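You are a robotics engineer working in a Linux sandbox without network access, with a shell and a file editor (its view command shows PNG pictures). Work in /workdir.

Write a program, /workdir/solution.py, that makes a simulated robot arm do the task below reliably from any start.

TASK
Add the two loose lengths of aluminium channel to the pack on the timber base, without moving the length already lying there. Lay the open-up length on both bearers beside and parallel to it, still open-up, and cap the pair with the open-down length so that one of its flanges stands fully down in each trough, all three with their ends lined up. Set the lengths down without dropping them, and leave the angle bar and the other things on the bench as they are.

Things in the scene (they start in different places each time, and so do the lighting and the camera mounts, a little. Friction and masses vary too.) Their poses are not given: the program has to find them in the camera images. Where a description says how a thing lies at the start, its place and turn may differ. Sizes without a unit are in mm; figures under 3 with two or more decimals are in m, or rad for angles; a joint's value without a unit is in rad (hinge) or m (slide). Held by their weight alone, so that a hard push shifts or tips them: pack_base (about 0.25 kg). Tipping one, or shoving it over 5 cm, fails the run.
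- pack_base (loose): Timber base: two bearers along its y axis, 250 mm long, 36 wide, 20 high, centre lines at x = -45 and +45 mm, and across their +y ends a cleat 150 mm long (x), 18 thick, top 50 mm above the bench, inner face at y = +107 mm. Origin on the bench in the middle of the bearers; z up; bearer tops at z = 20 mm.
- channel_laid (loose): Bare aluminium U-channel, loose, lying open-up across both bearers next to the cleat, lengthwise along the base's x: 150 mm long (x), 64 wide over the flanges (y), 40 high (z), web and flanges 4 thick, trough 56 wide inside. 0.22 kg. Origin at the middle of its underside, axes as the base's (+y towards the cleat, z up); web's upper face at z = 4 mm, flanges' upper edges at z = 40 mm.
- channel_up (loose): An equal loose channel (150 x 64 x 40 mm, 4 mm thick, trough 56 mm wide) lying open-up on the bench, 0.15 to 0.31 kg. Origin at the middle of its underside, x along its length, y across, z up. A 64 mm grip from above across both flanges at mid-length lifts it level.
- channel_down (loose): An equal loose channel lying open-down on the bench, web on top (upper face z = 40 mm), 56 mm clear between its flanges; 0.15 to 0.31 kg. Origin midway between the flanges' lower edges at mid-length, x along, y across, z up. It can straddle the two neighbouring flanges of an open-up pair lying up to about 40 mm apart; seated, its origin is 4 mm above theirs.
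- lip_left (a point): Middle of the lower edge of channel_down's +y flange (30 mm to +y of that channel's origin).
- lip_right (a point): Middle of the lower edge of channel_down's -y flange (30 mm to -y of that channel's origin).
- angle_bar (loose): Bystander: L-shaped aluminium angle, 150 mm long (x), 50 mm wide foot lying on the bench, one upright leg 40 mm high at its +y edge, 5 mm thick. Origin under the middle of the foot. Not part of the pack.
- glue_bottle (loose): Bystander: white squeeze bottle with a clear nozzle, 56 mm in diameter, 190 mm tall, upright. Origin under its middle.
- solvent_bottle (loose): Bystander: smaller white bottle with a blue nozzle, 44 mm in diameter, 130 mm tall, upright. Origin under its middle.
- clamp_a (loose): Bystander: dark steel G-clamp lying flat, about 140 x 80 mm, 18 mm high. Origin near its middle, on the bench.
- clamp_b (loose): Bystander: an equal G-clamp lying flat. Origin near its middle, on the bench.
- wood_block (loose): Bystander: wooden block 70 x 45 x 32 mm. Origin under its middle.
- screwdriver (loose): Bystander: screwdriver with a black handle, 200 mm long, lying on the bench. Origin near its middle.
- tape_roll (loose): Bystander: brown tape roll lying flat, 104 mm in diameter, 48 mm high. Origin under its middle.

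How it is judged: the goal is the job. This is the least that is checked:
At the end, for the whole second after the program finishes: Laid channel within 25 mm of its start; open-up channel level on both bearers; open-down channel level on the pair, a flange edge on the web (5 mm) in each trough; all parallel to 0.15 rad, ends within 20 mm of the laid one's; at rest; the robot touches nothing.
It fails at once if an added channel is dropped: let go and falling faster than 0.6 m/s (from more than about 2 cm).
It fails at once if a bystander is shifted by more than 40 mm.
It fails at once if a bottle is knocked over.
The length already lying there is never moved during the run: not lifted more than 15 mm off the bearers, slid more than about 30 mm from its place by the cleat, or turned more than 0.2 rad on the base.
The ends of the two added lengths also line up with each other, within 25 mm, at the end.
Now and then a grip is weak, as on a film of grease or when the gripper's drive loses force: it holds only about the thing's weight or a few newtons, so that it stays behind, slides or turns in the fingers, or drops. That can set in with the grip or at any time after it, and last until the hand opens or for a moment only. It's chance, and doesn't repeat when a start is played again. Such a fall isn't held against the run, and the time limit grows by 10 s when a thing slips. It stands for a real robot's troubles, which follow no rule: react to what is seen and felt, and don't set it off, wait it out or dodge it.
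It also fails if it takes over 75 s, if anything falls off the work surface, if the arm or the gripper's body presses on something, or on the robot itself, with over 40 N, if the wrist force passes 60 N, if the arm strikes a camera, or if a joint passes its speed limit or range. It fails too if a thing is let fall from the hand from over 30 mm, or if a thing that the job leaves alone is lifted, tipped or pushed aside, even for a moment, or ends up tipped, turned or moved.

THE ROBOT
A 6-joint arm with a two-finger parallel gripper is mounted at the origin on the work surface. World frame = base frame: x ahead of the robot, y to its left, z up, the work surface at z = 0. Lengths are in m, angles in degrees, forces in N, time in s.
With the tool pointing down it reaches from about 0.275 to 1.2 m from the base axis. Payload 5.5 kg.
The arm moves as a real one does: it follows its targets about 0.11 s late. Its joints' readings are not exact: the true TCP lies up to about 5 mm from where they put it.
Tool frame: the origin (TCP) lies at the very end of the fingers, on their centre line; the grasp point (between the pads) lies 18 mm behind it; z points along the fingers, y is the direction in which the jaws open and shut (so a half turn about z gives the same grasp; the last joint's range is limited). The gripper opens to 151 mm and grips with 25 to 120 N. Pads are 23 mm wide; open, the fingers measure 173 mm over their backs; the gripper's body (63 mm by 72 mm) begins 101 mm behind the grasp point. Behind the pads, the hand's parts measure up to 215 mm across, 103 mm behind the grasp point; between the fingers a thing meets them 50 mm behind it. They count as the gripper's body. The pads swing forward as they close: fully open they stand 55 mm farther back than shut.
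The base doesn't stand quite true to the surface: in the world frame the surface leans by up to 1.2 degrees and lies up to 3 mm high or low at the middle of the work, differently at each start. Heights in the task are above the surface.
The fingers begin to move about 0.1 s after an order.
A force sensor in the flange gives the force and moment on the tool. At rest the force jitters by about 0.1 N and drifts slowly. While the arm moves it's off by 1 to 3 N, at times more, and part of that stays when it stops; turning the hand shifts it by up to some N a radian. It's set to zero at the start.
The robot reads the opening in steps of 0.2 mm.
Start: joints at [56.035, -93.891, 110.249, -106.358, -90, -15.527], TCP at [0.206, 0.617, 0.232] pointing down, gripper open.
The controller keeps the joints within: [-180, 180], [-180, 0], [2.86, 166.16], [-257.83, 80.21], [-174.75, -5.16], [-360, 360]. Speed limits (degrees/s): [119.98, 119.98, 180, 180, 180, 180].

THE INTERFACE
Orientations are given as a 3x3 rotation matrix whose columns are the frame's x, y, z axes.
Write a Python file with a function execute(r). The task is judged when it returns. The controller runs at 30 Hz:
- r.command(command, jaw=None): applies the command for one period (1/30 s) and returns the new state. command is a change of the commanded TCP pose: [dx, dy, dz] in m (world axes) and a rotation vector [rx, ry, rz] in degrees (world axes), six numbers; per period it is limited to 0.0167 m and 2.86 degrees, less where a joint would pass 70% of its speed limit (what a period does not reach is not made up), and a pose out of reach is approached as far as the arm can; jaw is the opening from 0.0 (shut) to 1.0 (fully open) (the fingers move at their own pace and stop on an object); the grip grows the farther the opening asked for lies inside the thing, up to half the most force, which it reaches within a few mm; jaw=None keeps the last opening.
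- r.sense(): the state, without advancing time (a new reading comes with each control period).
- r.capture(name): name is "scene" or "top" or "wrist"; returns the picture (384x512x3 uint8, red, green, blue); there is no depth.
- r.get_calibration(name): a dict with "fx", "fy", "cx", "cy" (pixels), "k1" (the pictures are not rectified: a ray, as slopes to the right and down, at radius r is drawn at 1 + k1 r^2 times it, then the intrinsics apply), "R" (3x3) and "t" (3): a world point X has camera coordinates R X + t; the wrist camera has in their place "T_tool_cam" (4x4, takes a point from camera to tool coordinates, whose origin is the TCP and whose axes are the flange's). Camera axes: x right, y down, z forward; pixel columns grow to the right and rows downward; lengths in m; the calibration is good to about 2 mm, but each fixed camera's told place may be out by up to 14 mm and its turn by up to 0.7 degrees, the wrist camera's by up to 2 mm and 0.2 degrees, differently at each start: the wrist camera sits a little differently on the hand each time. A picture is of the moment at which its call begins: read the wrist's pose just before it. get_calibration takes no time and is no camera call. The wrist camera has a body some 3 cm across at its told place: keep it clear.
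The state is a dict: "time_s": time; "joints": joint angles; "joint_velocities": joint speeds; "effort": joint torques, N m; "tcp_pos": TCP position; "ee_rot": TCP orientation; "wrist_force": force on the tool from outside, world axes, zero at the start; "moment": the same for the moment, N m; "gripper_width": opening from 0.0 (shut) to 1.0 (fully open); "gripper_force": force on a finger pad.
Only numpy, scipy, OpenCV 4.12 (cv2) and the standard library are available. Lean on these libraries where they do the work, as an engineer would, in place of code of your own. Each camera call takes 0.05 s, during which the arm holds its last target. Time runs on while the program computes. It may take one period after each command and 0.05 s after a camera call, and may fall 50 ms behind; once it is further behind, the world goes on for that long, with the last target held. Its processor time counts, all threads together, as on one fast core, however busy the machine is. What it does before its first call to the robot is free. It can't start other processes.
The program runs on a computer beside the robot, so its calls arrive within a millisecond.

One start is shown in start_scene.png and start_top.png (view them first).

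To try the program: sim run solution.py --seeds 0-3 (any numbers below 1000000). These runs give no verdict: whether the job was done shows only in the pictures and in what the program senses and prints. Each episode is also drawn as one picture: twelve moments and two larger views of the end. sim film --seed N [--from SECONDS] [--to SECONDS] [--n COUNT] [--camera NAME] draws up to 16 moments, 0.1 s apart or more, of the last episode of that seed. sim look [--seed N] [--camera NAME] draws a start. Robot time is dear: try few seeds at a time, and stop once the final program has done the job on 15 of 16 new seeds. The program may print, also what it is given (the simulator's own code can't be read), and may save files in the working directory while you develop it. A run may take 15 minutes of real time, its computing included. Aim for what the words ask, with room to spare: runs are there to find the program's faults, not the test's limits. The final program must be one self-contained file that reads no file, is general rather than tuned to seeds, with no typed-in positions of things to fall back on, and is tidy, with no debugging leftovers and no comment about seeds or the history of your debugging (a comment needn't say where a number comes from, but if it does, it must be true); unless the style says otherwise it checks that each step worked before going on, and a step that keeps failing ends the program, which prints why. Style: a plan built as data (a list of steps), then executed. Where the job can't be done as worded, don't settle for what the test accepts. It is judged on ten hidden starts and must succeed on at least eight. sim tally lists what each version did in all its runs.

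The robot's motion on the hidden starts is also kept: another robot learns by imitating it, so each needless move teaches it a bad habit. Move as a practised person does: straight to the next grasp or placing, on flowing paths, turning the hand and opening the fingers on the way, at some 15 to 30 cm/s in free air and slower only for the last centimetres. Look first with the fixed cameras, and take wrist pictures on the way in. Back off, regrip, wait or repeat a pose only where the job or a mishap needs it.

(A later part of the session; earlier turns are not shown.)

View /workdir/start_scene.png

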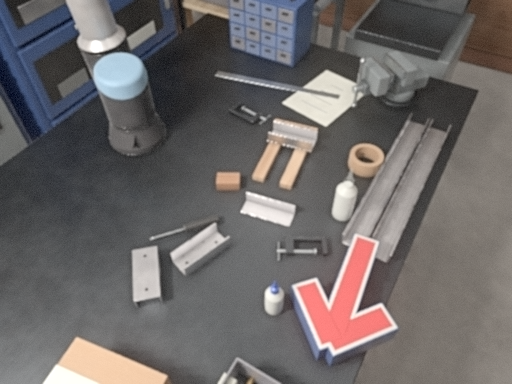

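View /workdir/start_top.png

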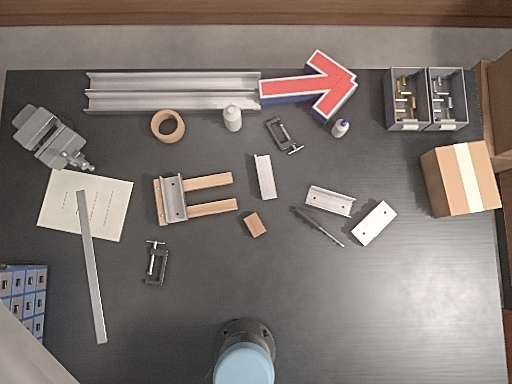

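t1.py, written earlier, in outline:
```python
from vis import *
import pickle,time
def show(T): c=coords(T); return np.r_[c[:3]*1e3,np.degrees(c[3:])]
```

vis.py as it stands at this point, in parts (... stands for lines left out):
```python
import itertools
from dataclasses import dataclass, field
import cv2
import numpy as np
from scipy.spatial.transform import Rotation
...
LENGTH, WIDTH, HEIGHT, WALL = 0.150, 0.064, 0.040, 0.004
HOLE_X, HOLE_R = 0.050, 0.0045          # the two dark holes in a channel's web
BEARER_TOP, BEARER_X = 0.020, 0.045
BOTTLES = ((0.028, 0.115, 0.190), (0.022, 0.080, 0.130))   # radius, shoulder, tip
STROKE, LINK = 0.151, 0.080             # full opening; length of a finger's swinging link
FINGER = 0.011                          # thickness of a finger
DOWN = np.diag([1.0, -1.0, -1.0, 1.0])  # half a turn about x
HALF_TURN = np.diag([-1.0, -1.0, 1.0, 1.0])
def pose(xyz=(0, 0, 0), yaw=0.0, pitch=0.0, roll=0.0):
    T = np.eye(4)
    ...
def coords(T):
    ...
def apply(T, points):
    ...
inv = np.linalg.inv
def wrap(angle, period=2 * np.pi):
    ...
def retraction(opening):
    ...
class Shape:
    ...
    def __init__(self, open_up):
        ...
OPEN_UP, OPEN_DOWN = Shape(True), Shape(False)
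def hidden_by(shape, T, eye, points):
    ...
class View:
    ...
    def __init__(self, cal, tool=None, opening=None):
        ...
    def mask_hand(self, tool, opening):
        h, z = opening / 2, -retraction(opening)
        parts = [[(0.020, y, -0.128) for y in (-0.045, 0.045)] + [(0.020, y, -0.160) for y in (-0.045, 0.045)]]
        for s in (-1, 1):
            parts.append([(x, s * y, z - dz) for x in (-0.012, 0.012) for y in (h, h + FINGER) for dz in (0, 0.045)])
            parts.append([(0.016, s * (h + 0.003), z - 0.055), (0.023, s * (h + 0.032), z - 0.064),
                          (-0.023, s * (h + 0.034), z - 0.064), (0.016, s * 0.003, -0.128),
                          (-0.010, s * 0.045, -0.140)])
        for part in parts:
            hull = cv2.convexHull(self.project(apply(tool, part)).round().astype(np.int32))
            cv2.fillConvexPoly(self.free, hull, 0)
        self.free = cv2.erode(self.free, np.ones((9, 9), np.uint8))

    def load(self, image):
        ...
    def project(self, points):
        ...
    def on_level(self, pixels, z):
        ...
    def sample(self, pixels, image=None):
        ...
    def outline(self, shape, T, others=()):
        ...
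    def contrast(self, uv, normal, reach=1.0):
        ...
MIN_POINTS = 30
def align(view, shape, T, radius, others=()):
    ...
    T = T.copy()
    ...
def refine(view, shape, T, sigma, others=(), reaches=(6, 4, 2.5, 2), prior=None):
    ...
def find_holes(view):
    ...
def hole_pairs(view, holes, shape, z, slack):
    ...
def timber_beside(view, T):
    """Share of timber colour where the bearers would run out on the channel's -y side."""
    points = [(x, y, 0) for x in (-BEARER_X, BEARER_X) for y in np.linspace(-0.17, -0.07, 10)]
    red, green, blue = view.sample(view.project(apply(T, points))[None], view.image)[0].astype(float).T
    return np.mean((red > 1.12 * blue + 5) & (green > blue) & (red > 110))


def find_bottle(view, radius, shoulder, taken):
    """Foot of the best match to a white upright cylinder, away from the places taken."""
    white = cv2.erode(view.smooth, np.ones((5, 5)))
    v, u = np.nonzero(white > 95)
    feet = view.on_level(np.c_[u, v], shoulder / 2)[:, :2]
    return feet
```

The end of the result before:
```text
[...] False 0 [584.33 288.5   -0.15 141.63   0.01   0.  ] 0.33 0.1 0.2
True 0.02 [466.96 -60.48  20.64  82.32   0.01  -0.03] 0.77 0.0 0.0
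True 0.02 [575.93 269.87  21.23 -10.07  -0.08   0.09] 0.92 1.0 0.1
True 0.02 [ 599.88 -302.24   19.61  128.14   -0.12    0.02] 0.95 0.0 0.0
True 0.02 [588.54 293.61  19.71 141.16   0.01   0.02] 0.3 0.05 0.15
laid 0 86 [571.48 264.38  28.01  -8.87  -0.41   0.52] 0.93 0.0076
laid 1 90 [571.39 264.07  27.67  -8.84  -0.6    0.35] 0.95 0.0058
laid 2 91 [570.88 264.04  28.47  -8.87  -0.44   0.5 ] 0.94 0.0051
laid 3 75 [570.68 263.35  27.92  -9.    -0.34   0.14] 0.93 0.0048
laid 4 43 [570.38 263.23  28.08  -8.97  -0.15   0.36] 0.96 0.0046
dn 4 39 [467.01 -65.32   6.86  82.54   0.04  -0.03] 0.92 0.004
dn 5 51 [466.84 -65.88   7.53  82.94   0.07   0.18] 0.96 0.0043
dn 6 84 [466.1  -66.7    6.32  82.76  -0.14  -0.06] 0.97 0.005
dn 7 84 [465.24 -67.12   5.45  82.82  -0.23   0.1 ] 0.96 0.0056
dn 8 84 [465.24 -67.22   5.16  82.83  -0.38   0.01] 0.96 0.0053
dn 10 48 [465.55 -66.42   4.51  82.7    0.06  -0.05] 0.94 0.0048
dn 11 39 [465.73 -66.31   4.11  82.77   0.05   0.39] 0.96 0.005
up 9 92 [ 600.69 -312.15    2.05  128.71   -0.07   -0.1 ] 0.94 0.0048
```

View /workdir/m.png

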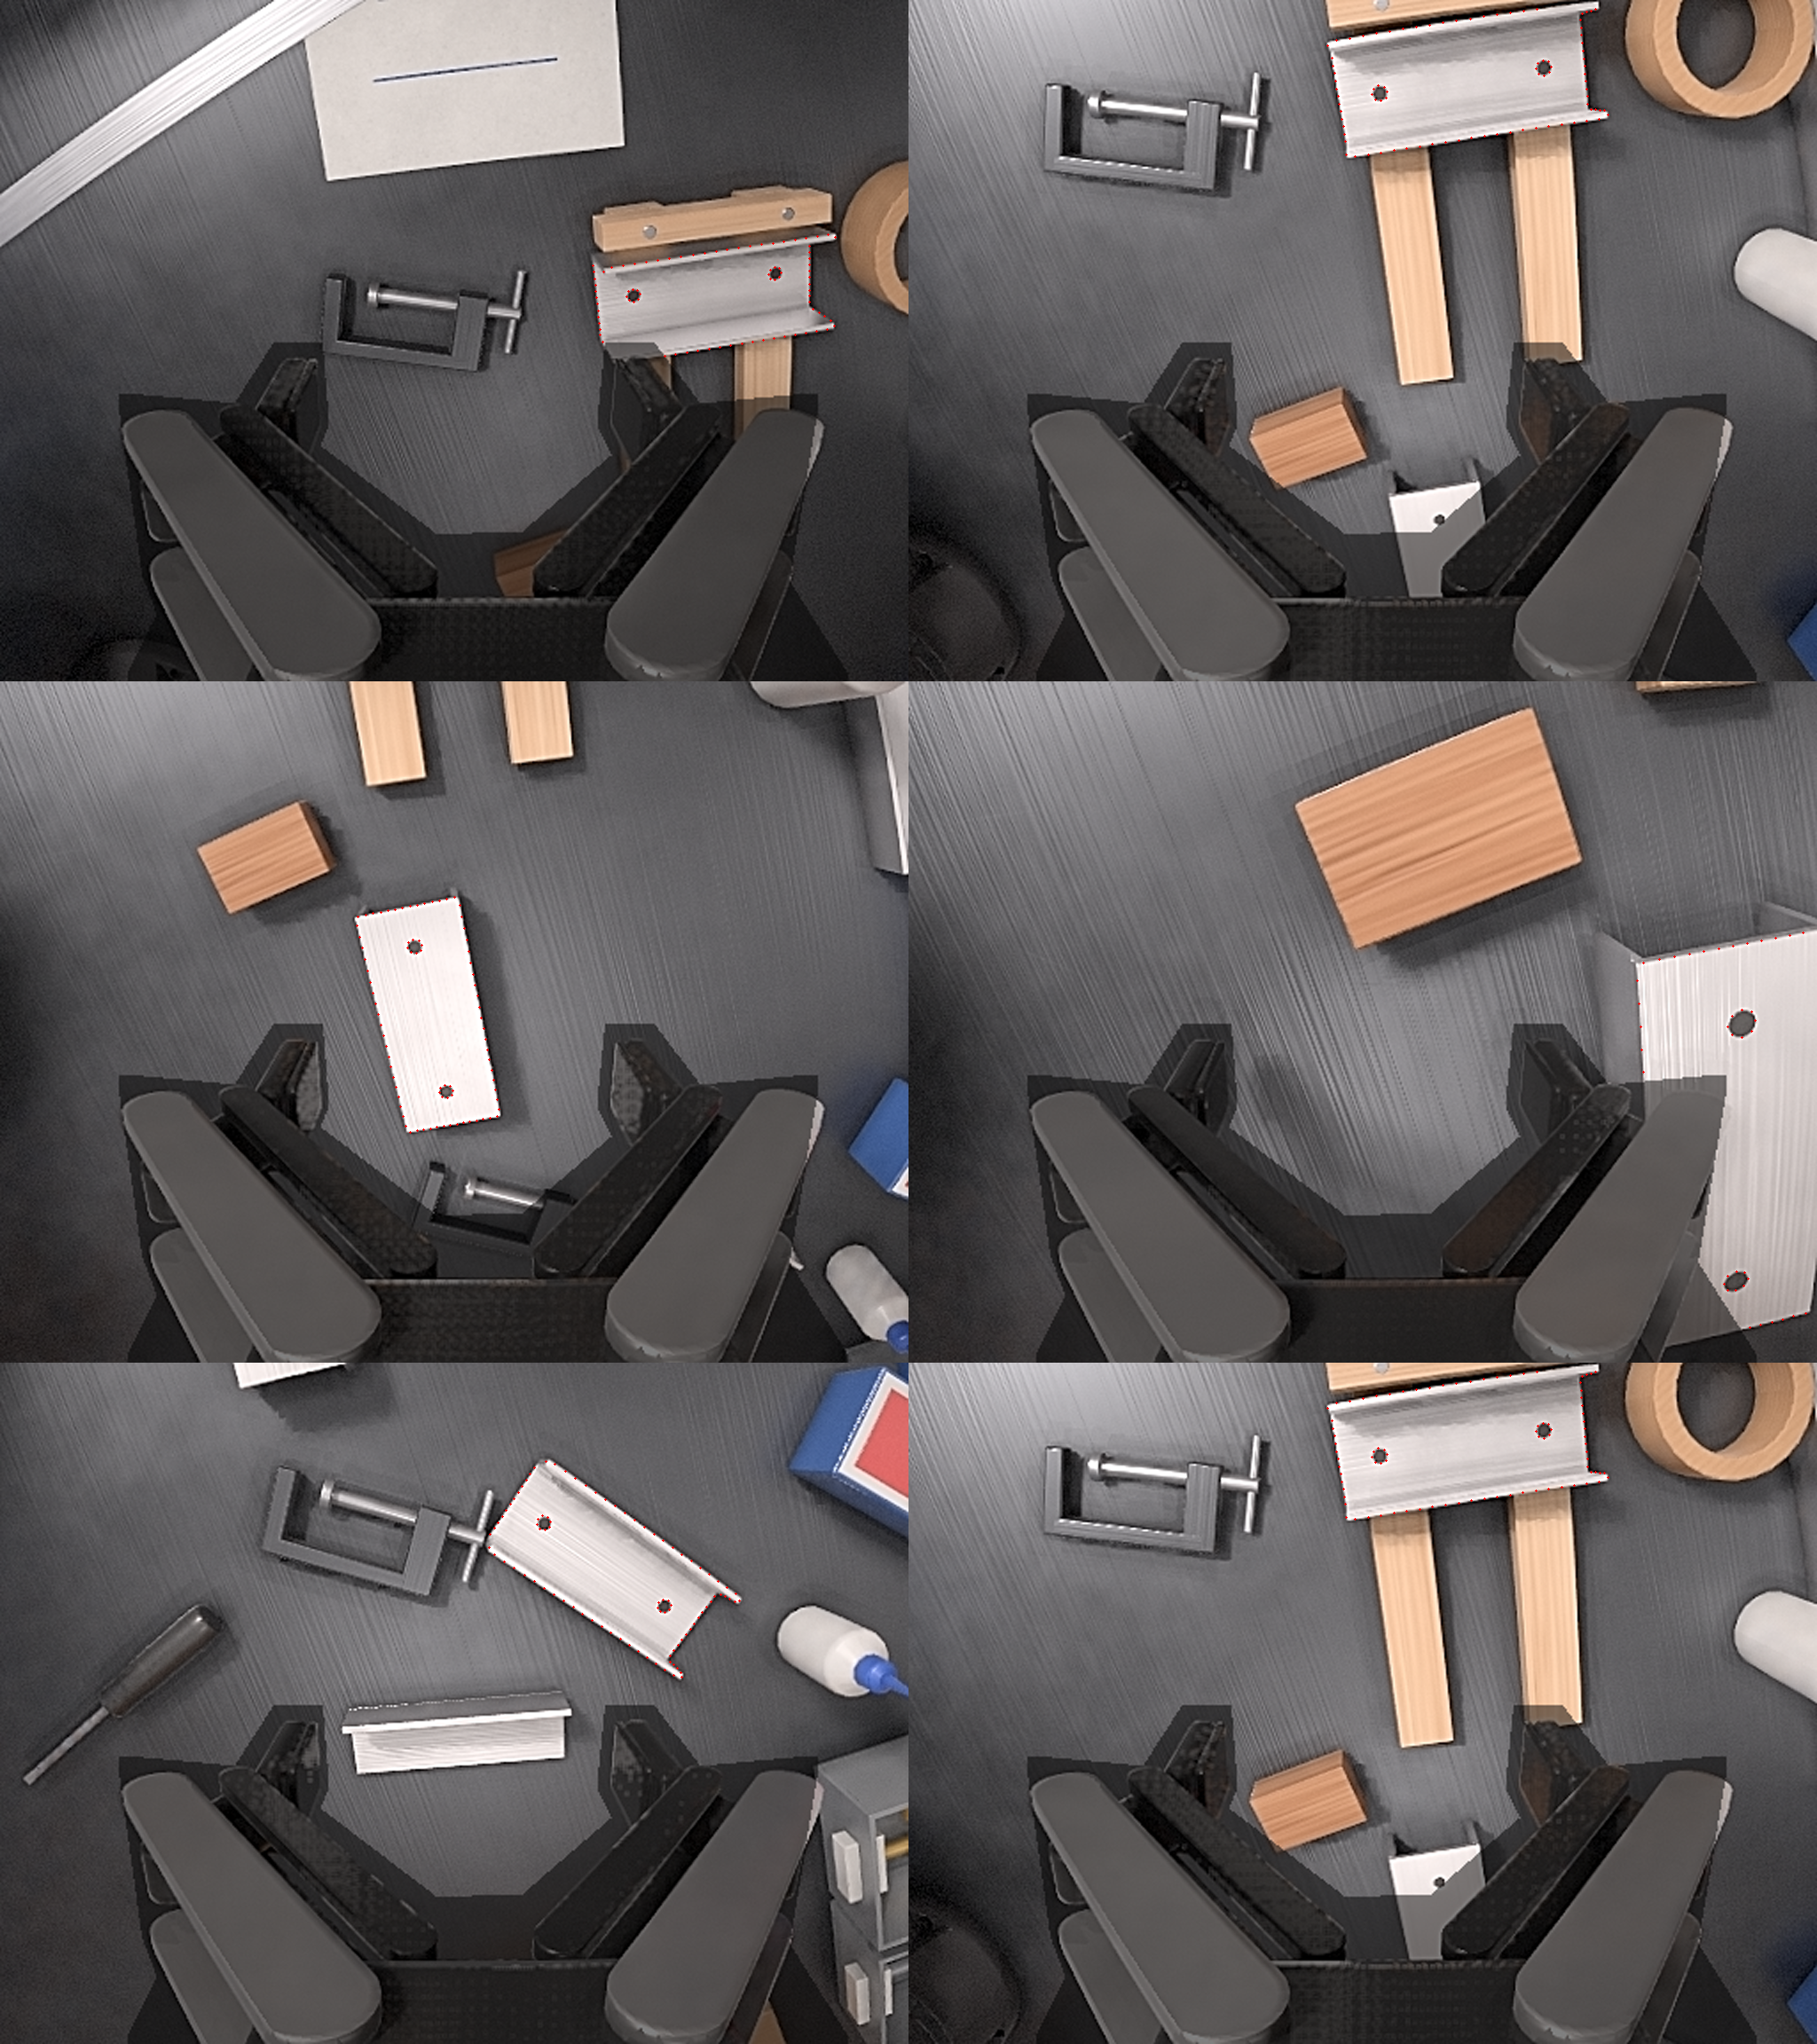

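```bash
cd /workdir; for s in $(seq 48 119); do f=$(sim look --seed $s --camera top | sed 's/picture: //'); mv $f looks/top_$s.png; done
python3 - <<'E'
s=open('vis.py').read()
s=s[:s.index('def find_bottle')]
s=s.replace("(0.020, y, -0.128) for y in (-0.045, 0.045)] + [(0.020, y, -0.160)","(0.028, y, -0.128) for y in (-0.045, 0.045)] + [(0.028, y, -0.160)")
s=s.replace("(0.016, s * (h + 0.003), z - 0.055), (0.023, s * (h + 0.032), z - 0.064)","(0.016, s * (h + 0.005), z - 0.060), (0.021, s * (h + 0.035), z - 0.068)").replace("(-0.023, s * (h + 0.034), z - 0.064), (0.016, s * 0.003, -0.128)","(-0.023, s * (h + 0.036), z - 0.064), (0.027, s * 0.004, -0.126)")
s+='''def find_bottle(view, radius, shoulder, taken):
    """Foot of the best match to a pale upright cylinder, away from the places taken."""
    v, u = np.nonzero(cv2.erode(view.smooth, np.ones((5, 5))) > 100)
    feet = view.on_level(np.c_[u, v], shoulder / 2)[:, :2]
    feet = feet[(np.linalg.norm(feet, axis=1) < 1.0) & (feet[:, 0] > 0.25) & (np.abs(feet[:, 1]) < 0.55)]
    feet = feet[np.linalg.norm(feet[:, None] - np.array(taken)[:, :2], axis=2).min(1) > 0.05]
    axis = view.project(np.c_[feet, np.zeros(len(feet))]), view.project(np.c_[feet, np.full(len(feet), shoulder)])
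    lean = (axis[1] - axis[0]) @ [1, 1j]
    lean /= np.abs(lean)
    arc = np.linspace(-1.2, 1.2, 6)
    turn = np.r_[np.pi + arc, arc, np.full(5, np.pi / 2), np.full(5, -np.pi / 2)]
    height = np.r_[np.zeros(6), np.ones(6), np.linspace(0, 1, 5), np.linspace(0, 1, 5)]
    normal = lean[:, None] * np.exp(1j * turn)
    normal = np.stack([normal.real, normal.imag], -1)
    centre = axis[0][:, None] + height[:, None] * (axis[1] - axis[0])[:, None]
    depth = apply(view.to_cam, np.c_[feet, np.zeros(len(feet))])[:, 2:] - height * shoulder
    size = (view.K[0, 0] * radius / depth)[..., None]
    rim = view.contrast(centre + size * normal, normal, 1.2)
    inner = view.sample(centre + 0.65 * size * normal)
    score = np.maximum(rim, -0.6 * rim).mean(1) - np.maximum(inner.std(1) - 20, 0) / 60
    return np.r_[feet[score.argmax()], 0.0], score.max()


def survey(view):
    """The laid channel (+y towards the cleat) and the two loose ones, from the overhead picture."""
    holes = find_holes(view)
    sigma = (0.01, 0.01, 0.005, 0.01, 0.01, 0.1)

    def matches(shape, z):
        return [refine(view, shape, T, sigma, reaches=(2, 1.5)) for T in hole_pairs(view, holes, shape, z, 0.008)]

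    laid = [(T @ turn, score) for T, score in matches(OPEN_UP, BEARER_TOP) for turn in (np.eye(4), HALF_TURN)
            if timber_beside(view, T @ turn) > 0.6]
    if not laid:
        return None
    laid, sl = max(laid, key=lambda match: match[1])
    def apart(A, B):
        return np.linalg.norm((A - B)[:2, 3]) > WIDTH
    pairs = [(a + b, up, down,a,b) for (up, a), (down, b) in itertools.product(matches(OPEN_UP, 0), matches(OPEN_DOWN, 0))
             if min(a, b) > 0.55 and apart(up, down) and apart(up, laid) and apart(down, laid)]
    pairs.sort(key=lambda p:-p[0])
    return laid, sl, pairs
'''
open('vis.py','w').write(s)
E
cat > t2.py <<'E'
from t1 import *
import sys
ims=[]
for k in range(120):
    im=cv2.imread(f'looks/top_{k}.png')[...,::-1].copy()
    t0=time.process_time()
    v=View(D['cal']['top']).load(im)
    r=survey(v)
    t1=time.process_time()
    a=im[...,::-1].copy()
    a=cv2.resize(a,None,fx=1.25,fy=1.25)
    if r is None or not r[2]: print(k,'FAIL',r is None)
    else:
        laid,sl,P=r; up,dn=P[0][1:3]
        alt=[p[0] for p in P if np.linalg.norm((p[1]-up)[:2,3])>.03 or np.linalg.norm((p[2]-dn)[:2,3])>.03]
        taken=[T[:3,3] for T in (laid,up,dn)];sc=[]
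        for (rad,sh,tip),col in zip(BOTTLES,((0,255,255),(255,0,255))):
            f,s=find_bottle(v,rad,sh,taken);taken.append(f);sc.append(s)
            for z in (0,sh):
                cv2.polylines(a,[(v.project(f+np.array([[rad*np.cos(t),rad*np.sin(t),z] for t in np.arange(16)*np.pi/8]))*1.25).round().astype(np.int32)],True,col)
        print(k,np.array([sl,*P[0][3:],P[0][0]-max(alt+[0])]),np.array(sc),round(t1-t0,3),round(time.process_time()-t1,3))
        for T,n in ((laid,'L'),(up,'U'),(dn,'D')): cv2.putText(a,n,tuple((v.project(T[:3,3])*1.25+[-4,4]).astype(int)),0,.45,(0,0,255),2)
    a=a[110:350,130:540].copy(); cv2.putText(a,str(k),(5,230),0,.5,(0,255,0)); ims.append(a)
for k in range(3): cv2.imwrite(f'm{k}.png',np.vstack([np.hstack(ims[i:i+5]) for i in range(40*k,40*k+40,5)]))
E
OMP_NUM_THREADS=1 python3 t2.py
```

View /workdir/m0.png

```text
0 [0.92 0.93 0.9  0.32] [0.68 0.84] 0.023 0.098
1 [0.68 0.88 0.97 0.42] [0.82 0.8 ] 0.026 0.118
2 [0.84 0.67 0.8  0.18] [0.8  0.72] 0.05 0.086
3 [0.9  0.91 0.92 1.83] [0.75 0.68] 0.033 0.064
4 [0.94 0.97 0.93 1.9 ] [0.85 0.76] 0.023 0.099
5 [0.86 0.9  0.93 0.4 ] [0.65 0.63] 0.036 0.072
6 [0.78 0.91 0.86 0.39] [0.96 0.78] 0.028 0.075
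7 [0.94 0.87 0.93 1.8 ] [0.88 0.83] 0.027 0.087
8 [0.92 0.95 0.93 1.88] [0.87 0.73] 0.021 0.071
9 [0.92 0.93 0.93 0.38] [0.8  0.82] 0.025 0.063
10 [0.91 0.89 0.97 1.85] [0.84 0.82] 0.02 0.1
Traceback (most recent call last):
  File "/workdir/t2.py", line 18, in <module>
    f,s=find_bottle(v,rad,sh,taken);taken.append(f);sc.append(s)
        ~~~~~~~~~~~^^^^^^^^^^^^^^^^
  File "/workdir/vis.py", line 273, in find_bottle
    rim = view.contrast(centre + size * normal, normal, 1.2)
  File "/workdir/vis.py", line 164, in contrast
    inside, outside = self.sample(uv - reach * normal), self.sample(uv + reach * normal)
                      ~~~~~~~~~~~^^^^^^^^^^^^^^^^^^^^^
  File "/workdir/vis.py", line 142, in sample
    return cv2.remap(image, pixels.astype(np.float32), None, cv2.INTER_LINEAR, borderMode=cv2.BORDER_REPLICATE)
           ~~~~~~~~~^^^^^^^^^^^^^^^^^^^^^^^^^^^^^^^^^^^^^^^^^^^^^^^^^^^^^^^^^^^^^^^^^^^^^^^^^^^^^^^^^^^^^^^^^^^
cv2.error: OpenCV(4.12.0) /io/opencv/modules/imgproc/src/imgwarp.cpp:1713: error: (-215:Assertion failed) dst.cols < SHRT_MAX && dst.rows < SHRT_MAX && src.cols < SHRT_MAX && src.rows < SHRT_MAX in function 'remap'
```

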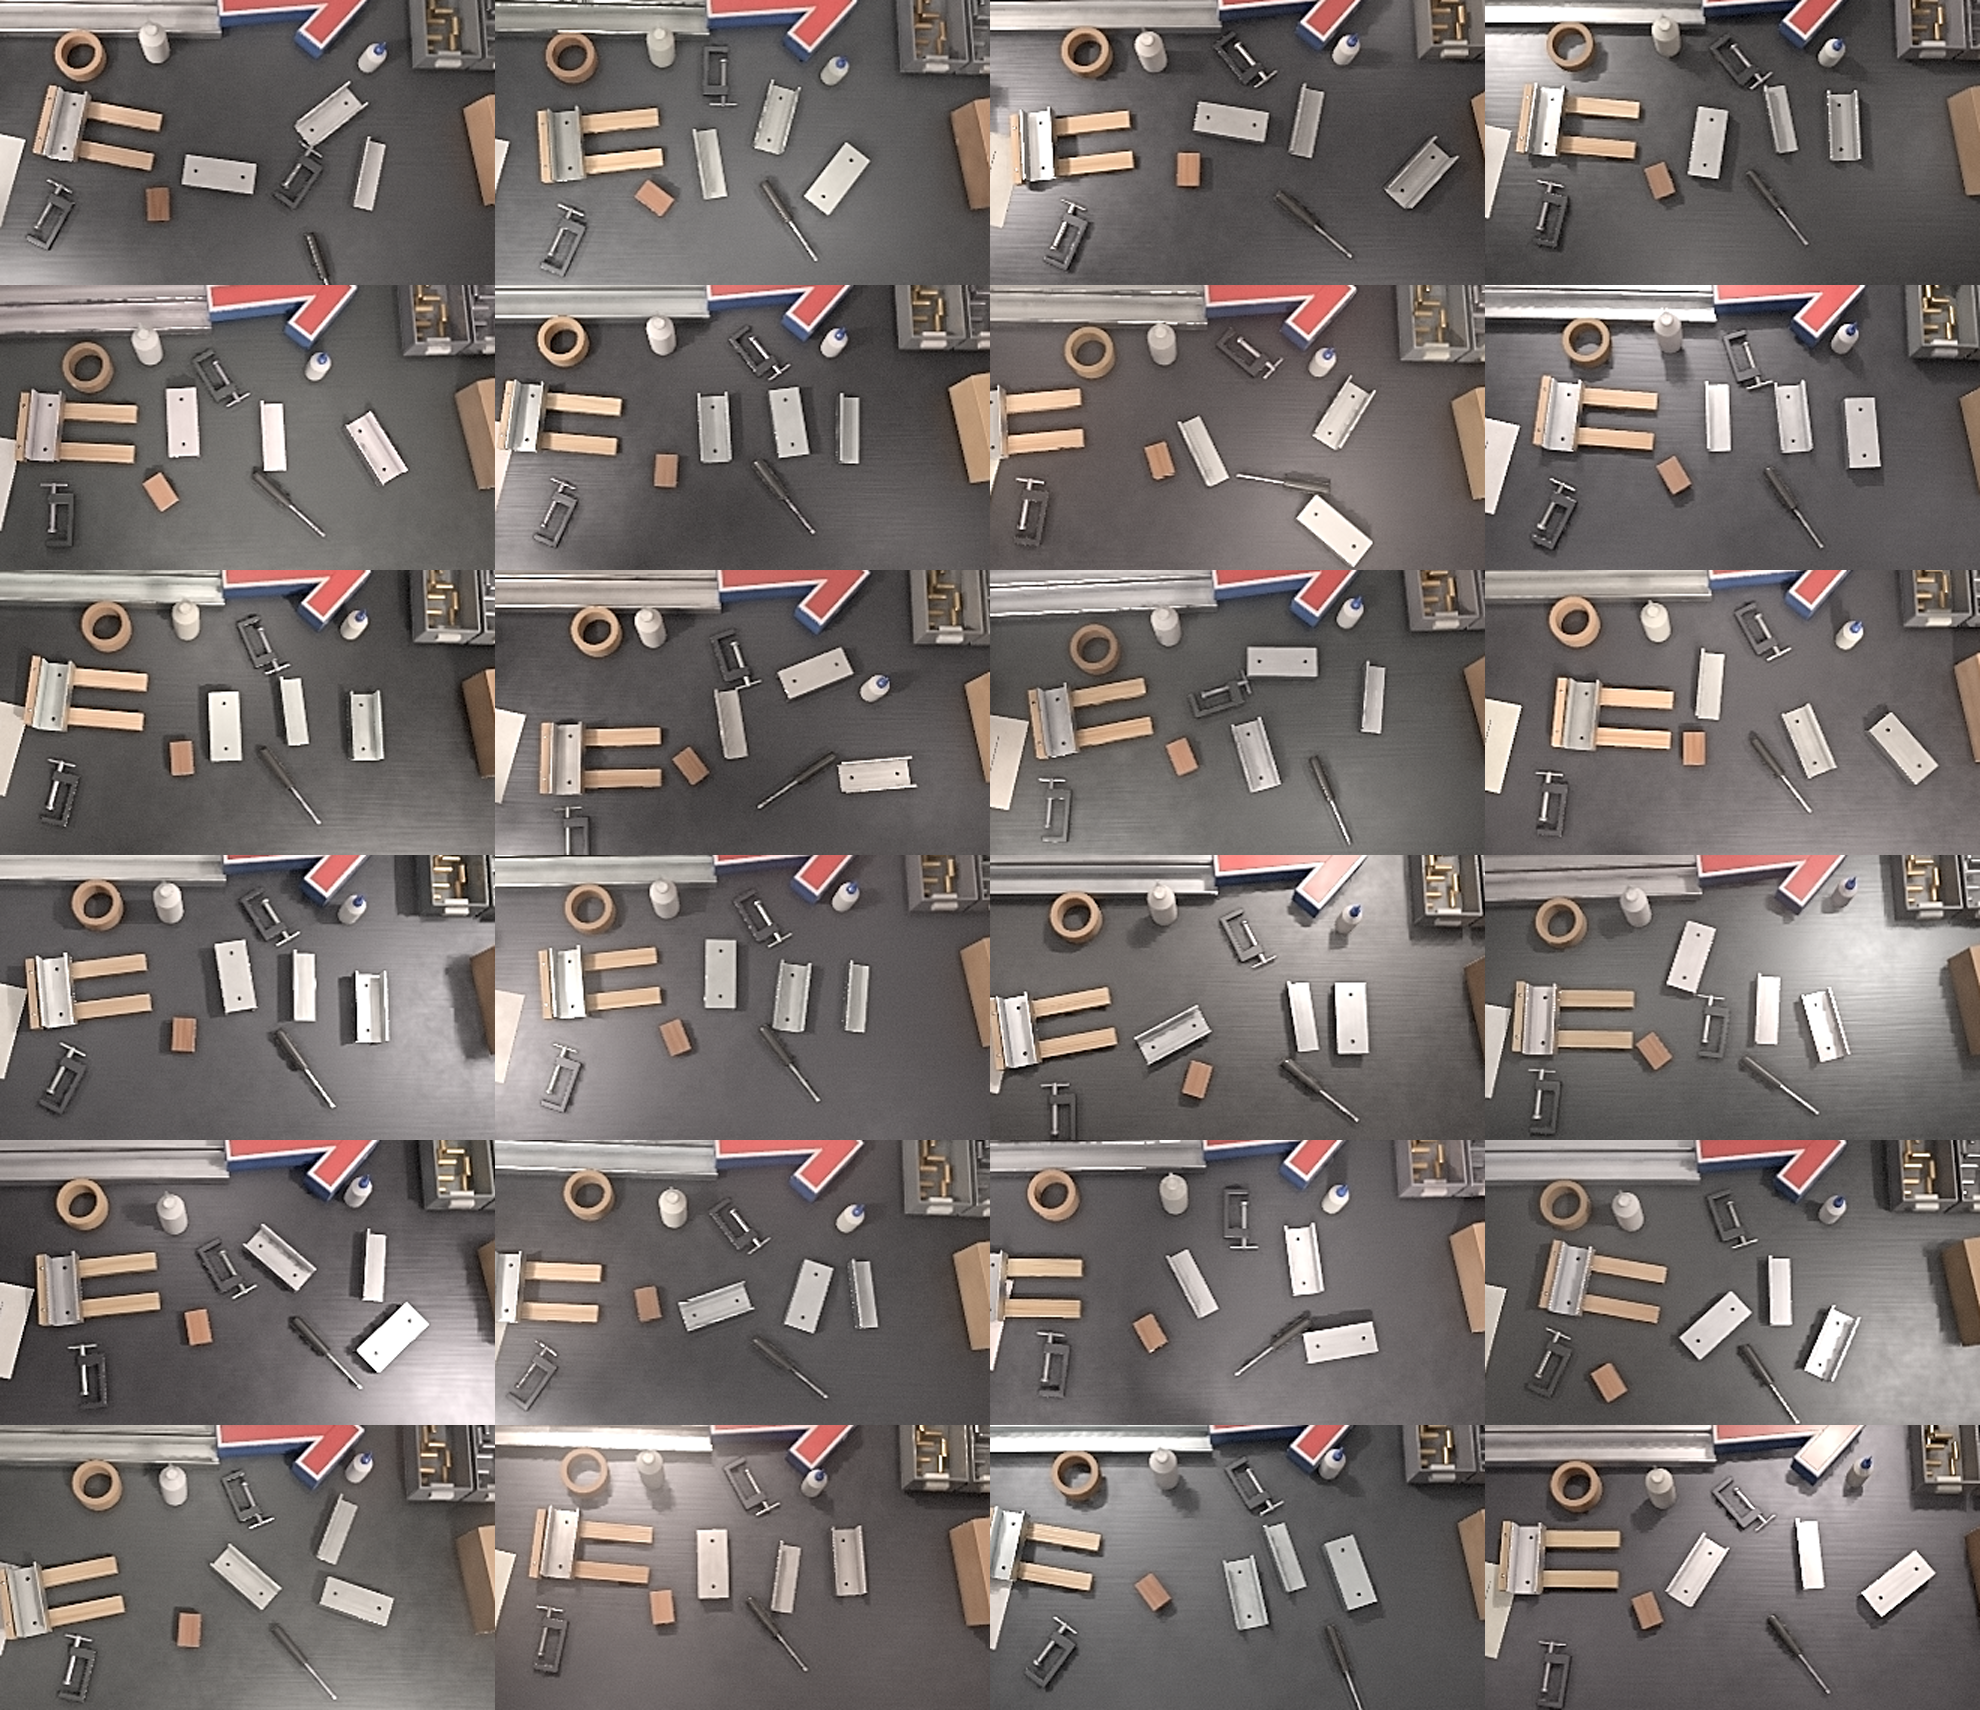

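```bash
cd /workdir; python3 - <<'E'
s=open('vis.py').read()
s=s.replace("""    axis = view.project(np.c_[feet, np.zeros""","""    feet = feet[::1 + len(feet) // 30000]
    axis = view.project(np.c_[feet, np.zeros""")
s=s.replace("def find_bottle(view, radius, shoulder, taken)","def find_bottle(view, radius, shoulder, blue_nozzle, taken)")
s=s.replace("""    return np.r_[feet[score""","""    red, _, blue = view.sample(view.project(np.c_[feet, np.full(len(feet), shoulder + 0.025)])[None], view.blurred)[0].T
    score += (0.4 if blue_nozzle else -0.4) * np.clip((blue.astype(float) - red) / 40, 0, 1)
    return np.r_[feet[score""").replace("view.blurred","cv2.blur(view.image, (3, 3))")
open('vis.py','w').write(s)
E
sed -i 's/find_bottle(v,rad,sh,taken)/find_bottle(v,rad,sh,rad<.025,taken)/' t2.py; OMP_NUM_THREADS=1 python3 t2.py | paste - - 
```

View /workdir/m0.png

```text
0 [0.92 0.93 0.9  0.32] [0.68 1.04] 0.021 0.07	1 [0.68 0.88 0.97 0.42] [0.82 1.16] 0.024 0.104
2 [0.84 0.67 0.8  0.18] [0.8  0.94] 0.045 0.085	3 [0.9  0.91 0.92 1.83] [0.75 0.84] 0.03 0.061
4 [0.94 0.97 0.93 1.9 ] [0.85 1.  ] 0.021 0.107	5 [0.86 0.9  0.93 0.4 ] [0.65 1.  ] 0.035 0.071
6 [0.78 0.91 0.86 0.39] [0.96 1.15] 0.026 0.078	7 [0.94 0.87 0.93 1.8 ] [0.88 1.02] 0.024 0.089
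8 [0.92 0.95 0.93 1.88] [0.87 0.96] 0.021 0.072	9 [0.92 0.93 0.93 0.38] [0.8  1.17] 0.023 0.06
10 [0.91 0.89 0.97 1.85] [0.84 1.13] 0.018 0.097	11 [0.93 0.95 0.97 1.91] [0.93 1.01] 0.023 0.072
12 [0.79 0.78 0.77 0.42] [0.72 0.93] 0.025 0.1	13 [0.86 0.85 0.89 0.45] [0.75 1.01] 0.031 0.103
14 [0.88 0.91 0.9  1.81] [0.73 0.73] 0.023 0.061	15 [0.96 0.82 0.94 1.76] [0.69 0.74] 0.019 0.075
16 [0.92 0.87 0.82 1.69] [0.81 0.99] 0.035 0.1	17 [0.84 0.96 0.95 0.38] [0.77 1.08] 0.019 0.079
18 [0.74 0.86 0.95 1.81] [0.95 1.05] 0.02 0.09	19 [0.94 0.85 0.97 1.82] [0.86 0.88] 0.022 0.086
20 [0.88 0.98 0.92 0.49] [0.95 0.98] 0.027 0.08	21 [0.89 0.94 0.96 1.9 ] [0.68 0.72] 0.024 0.061
22 [0.91 0.86 0.92 1.79] [0.64 0.95] 0.025 0.088	23 [0.95 0.88 0.83 0.34] [0.63 0.68] 0.033 0.093
24 [0.85 0.95 0.96 0.46] [0.75 0.86] 0.033 0.084	25 [0.96 0.95 0.97 0.53] [0.72 0.73] 0.025 0.062
26 [0.93 0.93 0.9  0.41] [0.82 1.04] 0.019 0.091	27 [0.76 0.94 0.96 1.9 ] [0.77 0.7 ] 0.026 0.098
28 [0.96 0.92 0.96 1.88] [0.65 0.75] 0.015 0.094	29 [0.8  0.88 0.82 0.47] [0.77 0.88] 0.025 0.096
30 [0.9  0.73 0.82 0.3 ] [0.76 0.91] 0.025 0.094	31 [0.87 0.86 0.86 0.37] [0.89 1.01] 0.023 0.083
32 [0.71 0.86 0.71 1.58] [0.67 1.08] 0.028 0.096	33 [0.85 0.86 0.82 1.68] [0.93 1.1 ] 0.035 0.089
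34 [0.91 0.84 0.96 1.8 ] [0.68 0.72] 0.022 0.084	35 [0.87 0.87 0.8  0.31] [0.83 1.09] 0.017 0.085
36 [0.8  0.91 0.91 0.44] [0.64 0.66] 0.038 0.092	37 [0.79 0.77 0.82 1.59] [0.64 1.06] 0.037 0.068
38 [0.89 0.95 0.97 0.47] [0.79 0.7 ] 0.025 0.08	39 [0.88 0.69 0.85 1.53] [0.72 0.67] 0.037 0.089
40 [0.78 0.83 0.82 0.38] [0.78 1.03] 0.018 0.076	41 [0.95 0.88 0.96 1.84] [0.66 0.65] 0.036 0.061
42 [0.94 0.9  0.94 1.84] [0.64 0.63] 0.019 0.072	43 [0.87 0.85 0.87 0.4 ] [0.9  1.15] 0.026 0.059
44 [0.73 0.7  0.84 1.53] [0.69 0.87] 0.032 0.055	45 [0.86 0.85 0.9  0.23] [0.85 1.06] 0.019 0.066
46 [0.79 0.92 0.97 1.9 ] [0.92 1.06] 0.029 0.067	47 [0.87 0.95 0.86 1.81] [0.75 0.87] 0.037 0.064
48 [0.81 0.89 0.9  0.41] [0.73 1.05] 0.031 0.084	49 [0.93 0.88 0.91 0.39] [0.72 0.87] 0.014 0.066
50 [0.86 0.95 0.96 0.42] [0.84 0.8 ] 0.043 0.07	51 [0.87 0.78 0.8  0.17] [0.82 1.1 ] 0.021 0.075
52 [0.86 0.95 0.91 0.41] [0.77 0.91] 0.024 0.08	53 [0.92 0.93 0.89 0.59] [0.64 0.75] 0.033 0.088
54 [0.91 0.87 0.85 1.72] [1.   1.16] 0.023 0.07	55 [0.76 0.96 0.92 1.88] [0.91 0.94] 0.019 0.074
56 [0.9  0.86 0.93 1.79] [0.95 1.03] 0.025 0.094	57 [0.84 0.92 0.95 1.87] [0.96 1.14] 0.026 0.066
58 [0.75 0.87 0.78 1.65] [0.95 1.  ] 0.033 0.084	59 [0.97 0.95 0.98 1.94] [0.74 0.81] 0.022 0.073
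60 [0.88 0.87 0.87 0.39] [0.78 1.05] 0.029 0.084	61 [0.87 0.82 0.76 0.22] [0.72 1.01] 0.031 0.073
62 [0.94 0.94 0.9  0.47] [1.   1.04] 0.017 0.076	63 [0.89 0.95 0.94 0.44] [0.71 0.81] 0.035 0.086
64 [0.74 0.86 0.84 0.33] [0.77 1.23] 0.017 0.07	65 [0.71 0.78 0.89 0.25] [0.63 0.9 ] 0.02 0.085
66 [0.93 0.96 0.94 1.9 ] [0.85 1.11] 0.022 0.079	67 [0.88 0.9  0.96 0.57] [0.78 1.12] 0.022 0.063
68 [0.93 0.79 0.84 0.33] [0.91 1.02] 0.021 0.1	69 [0.86 0.82 0.84 1.66] [0.69 0.79] 0.019 0.089
70 [0.83 0.91 0.96 0.37] [0.81 0.88] 0.021 0.077	71 [0.82 0.95 0.94 1.89] [0.82 1.01] 0.032 0.064
72 [0.92 0.84 0.95 1.79] [0.86 0.96] 0.034 0.094	73 [0.73 0.8  0.85 0.44] [0.68 0.63] 0.022 0.073
74 [0.88 0.94 0.94 1.88] [0.59 0.91] 0.032 0.073	75 [0.89 0.91 0.98 1.89] [0.68 0.8 ] 0.027 0.057
76 [0.82 0.83 0.92 1.74] [0.97 1.  ] 0.023 0.061	77 [0.86 0.91 0.91 0.43] [0.71 0.96] 0.025 0.062
78 [0.66 0.76 0.87 1.63] [0.75 1.04] 0.035 0.056	79 [0.85 0.84 0.85 0.28] [0.68 0.74] 0.018 0.077
80 [0.89 0.88 0.95 1.83] [0.75 0.85] 0.018 0.084	81 [0.81 0.76 0.79 1.56] [1.   1.05] 0.018 0.064
82 [0.91 0.94 0.94 0.51] [0.68 0.77] 0.034 0.069	83 [0.93 0.93 0.97 0.37] [0.88 1.18] 0.032 0.064
84 [0.87 0.88 0.86 0.32] [0.62 0.68] 0.046 0.073	85 [0.81 0.93 0.94 1.86] [0.84 0.74] 0.032 0.057
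86 [0.87 0.96 0.96 1.92] [0.7  0.97] 0.029 0.058	87 [0.86 0.89 0.93 0.53] [0.78 1.11] 0.023 0.051
88 [0.95 0.93 0.95 0.43] [0.69 0.71] 0.022 0.08	89 [0.8  0.79 0.77 0.31] [0.69 0.93] 0.03 0.071
90 [0.9  0.89 0.88 1.77] [0.92 1.15] 0.027 0.085	91 [0.93 0.87 0.93 1.8 ] [0.62 1.07] 0.031 0.065
92 [0.82 0.84 0.88 0.32] [0.56 0.86] 0.035 0.077	93 [0.85 0.95 0.94 0.5 ] [0.7  0.82] 0.024 0.067
94 [0.81 0.91 0.95 0.43] [0.93 1.22] 0.041 0.057	95 [0.93 0.93 0.98 0.53] [0.92 0.96] 0.021 0.065
96 [0.83 0.85 0.91 0.39] [0.67 0.97] 0.027 0.085	97 [0.96 0.95 0.98 0.37] [0.65 1.14] 0.033 0.053
98 [0.9  0.86 0.9  0.44] [0.67 0.86] 0.023 0.09	99 [0.7  0.69 0.92 0.26] [0.75 1.06] 0.019 0.085
100 [0.72 0.93 0.88 1.81] [0.91 1.24] 0.028 0.064	101 [0.71 0.96 0.85 1.81] [0.94 0.93] 0.032 0.08
102 [0.73 0.78 0.8  0.25] [0.69 0.81] 0.022 0.056	103 [0.86 0.94 0.88 1.82] [0.78 0.86] 0.037 0.044
104 [0.87 0.84 0.84 1.68] [0.94 0.94] 0.022 0.084	105 [0.92 0.97 0.95 1.92] [0.63 0.88] 0.025 0.083
106 [0.7  0.95 0.9  1.85] [0.7  1.14] 0.026 0.074	107 [0.94 0.94 0.98 1.91] [0.96 0.97] 0.03 0.068
108 [0.93 0.91 0.88 0.55] [0.83 1.01] 0.057 0.06	109 [0.91 0.95 0.89 1.84] [0.89 0.96] 0.026 0.075
110 [0.82 0.91 0.94 0.41] [0.68 0.76] 0.023 0.09	111 [0.89 0.95 0.95 0.3 ] [0.92 0.91] 0.023 0.06
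112 [0.75 0.86 0.7  0.2 ] [0.77 0.8 ] 0.029 0.067	113 [0.95 0.9  0.92 0.47] [0.93 0.99] 0.022 0.068
114 [0.82 0.94 0.97 0.47] [0.51 0.86] 0.034 0.06	115 [0.93 0.89 0.97 1.86] [0.76 1.02] 0.04 0.076
116 [0.88 0.82 0.84 0.32] [0.9  1.22] 0.043 0.088	117 [0.89 0.91 0.94 0.33] [0.69 0.67] 0.033 0.065
118 [0.89 0.95 0.93 1.88] [0.71 1.1 ] 0.023 0.093	119 [0.89 0.92 0.94 1.85] [1.   1.02] 0.021 0.083
```

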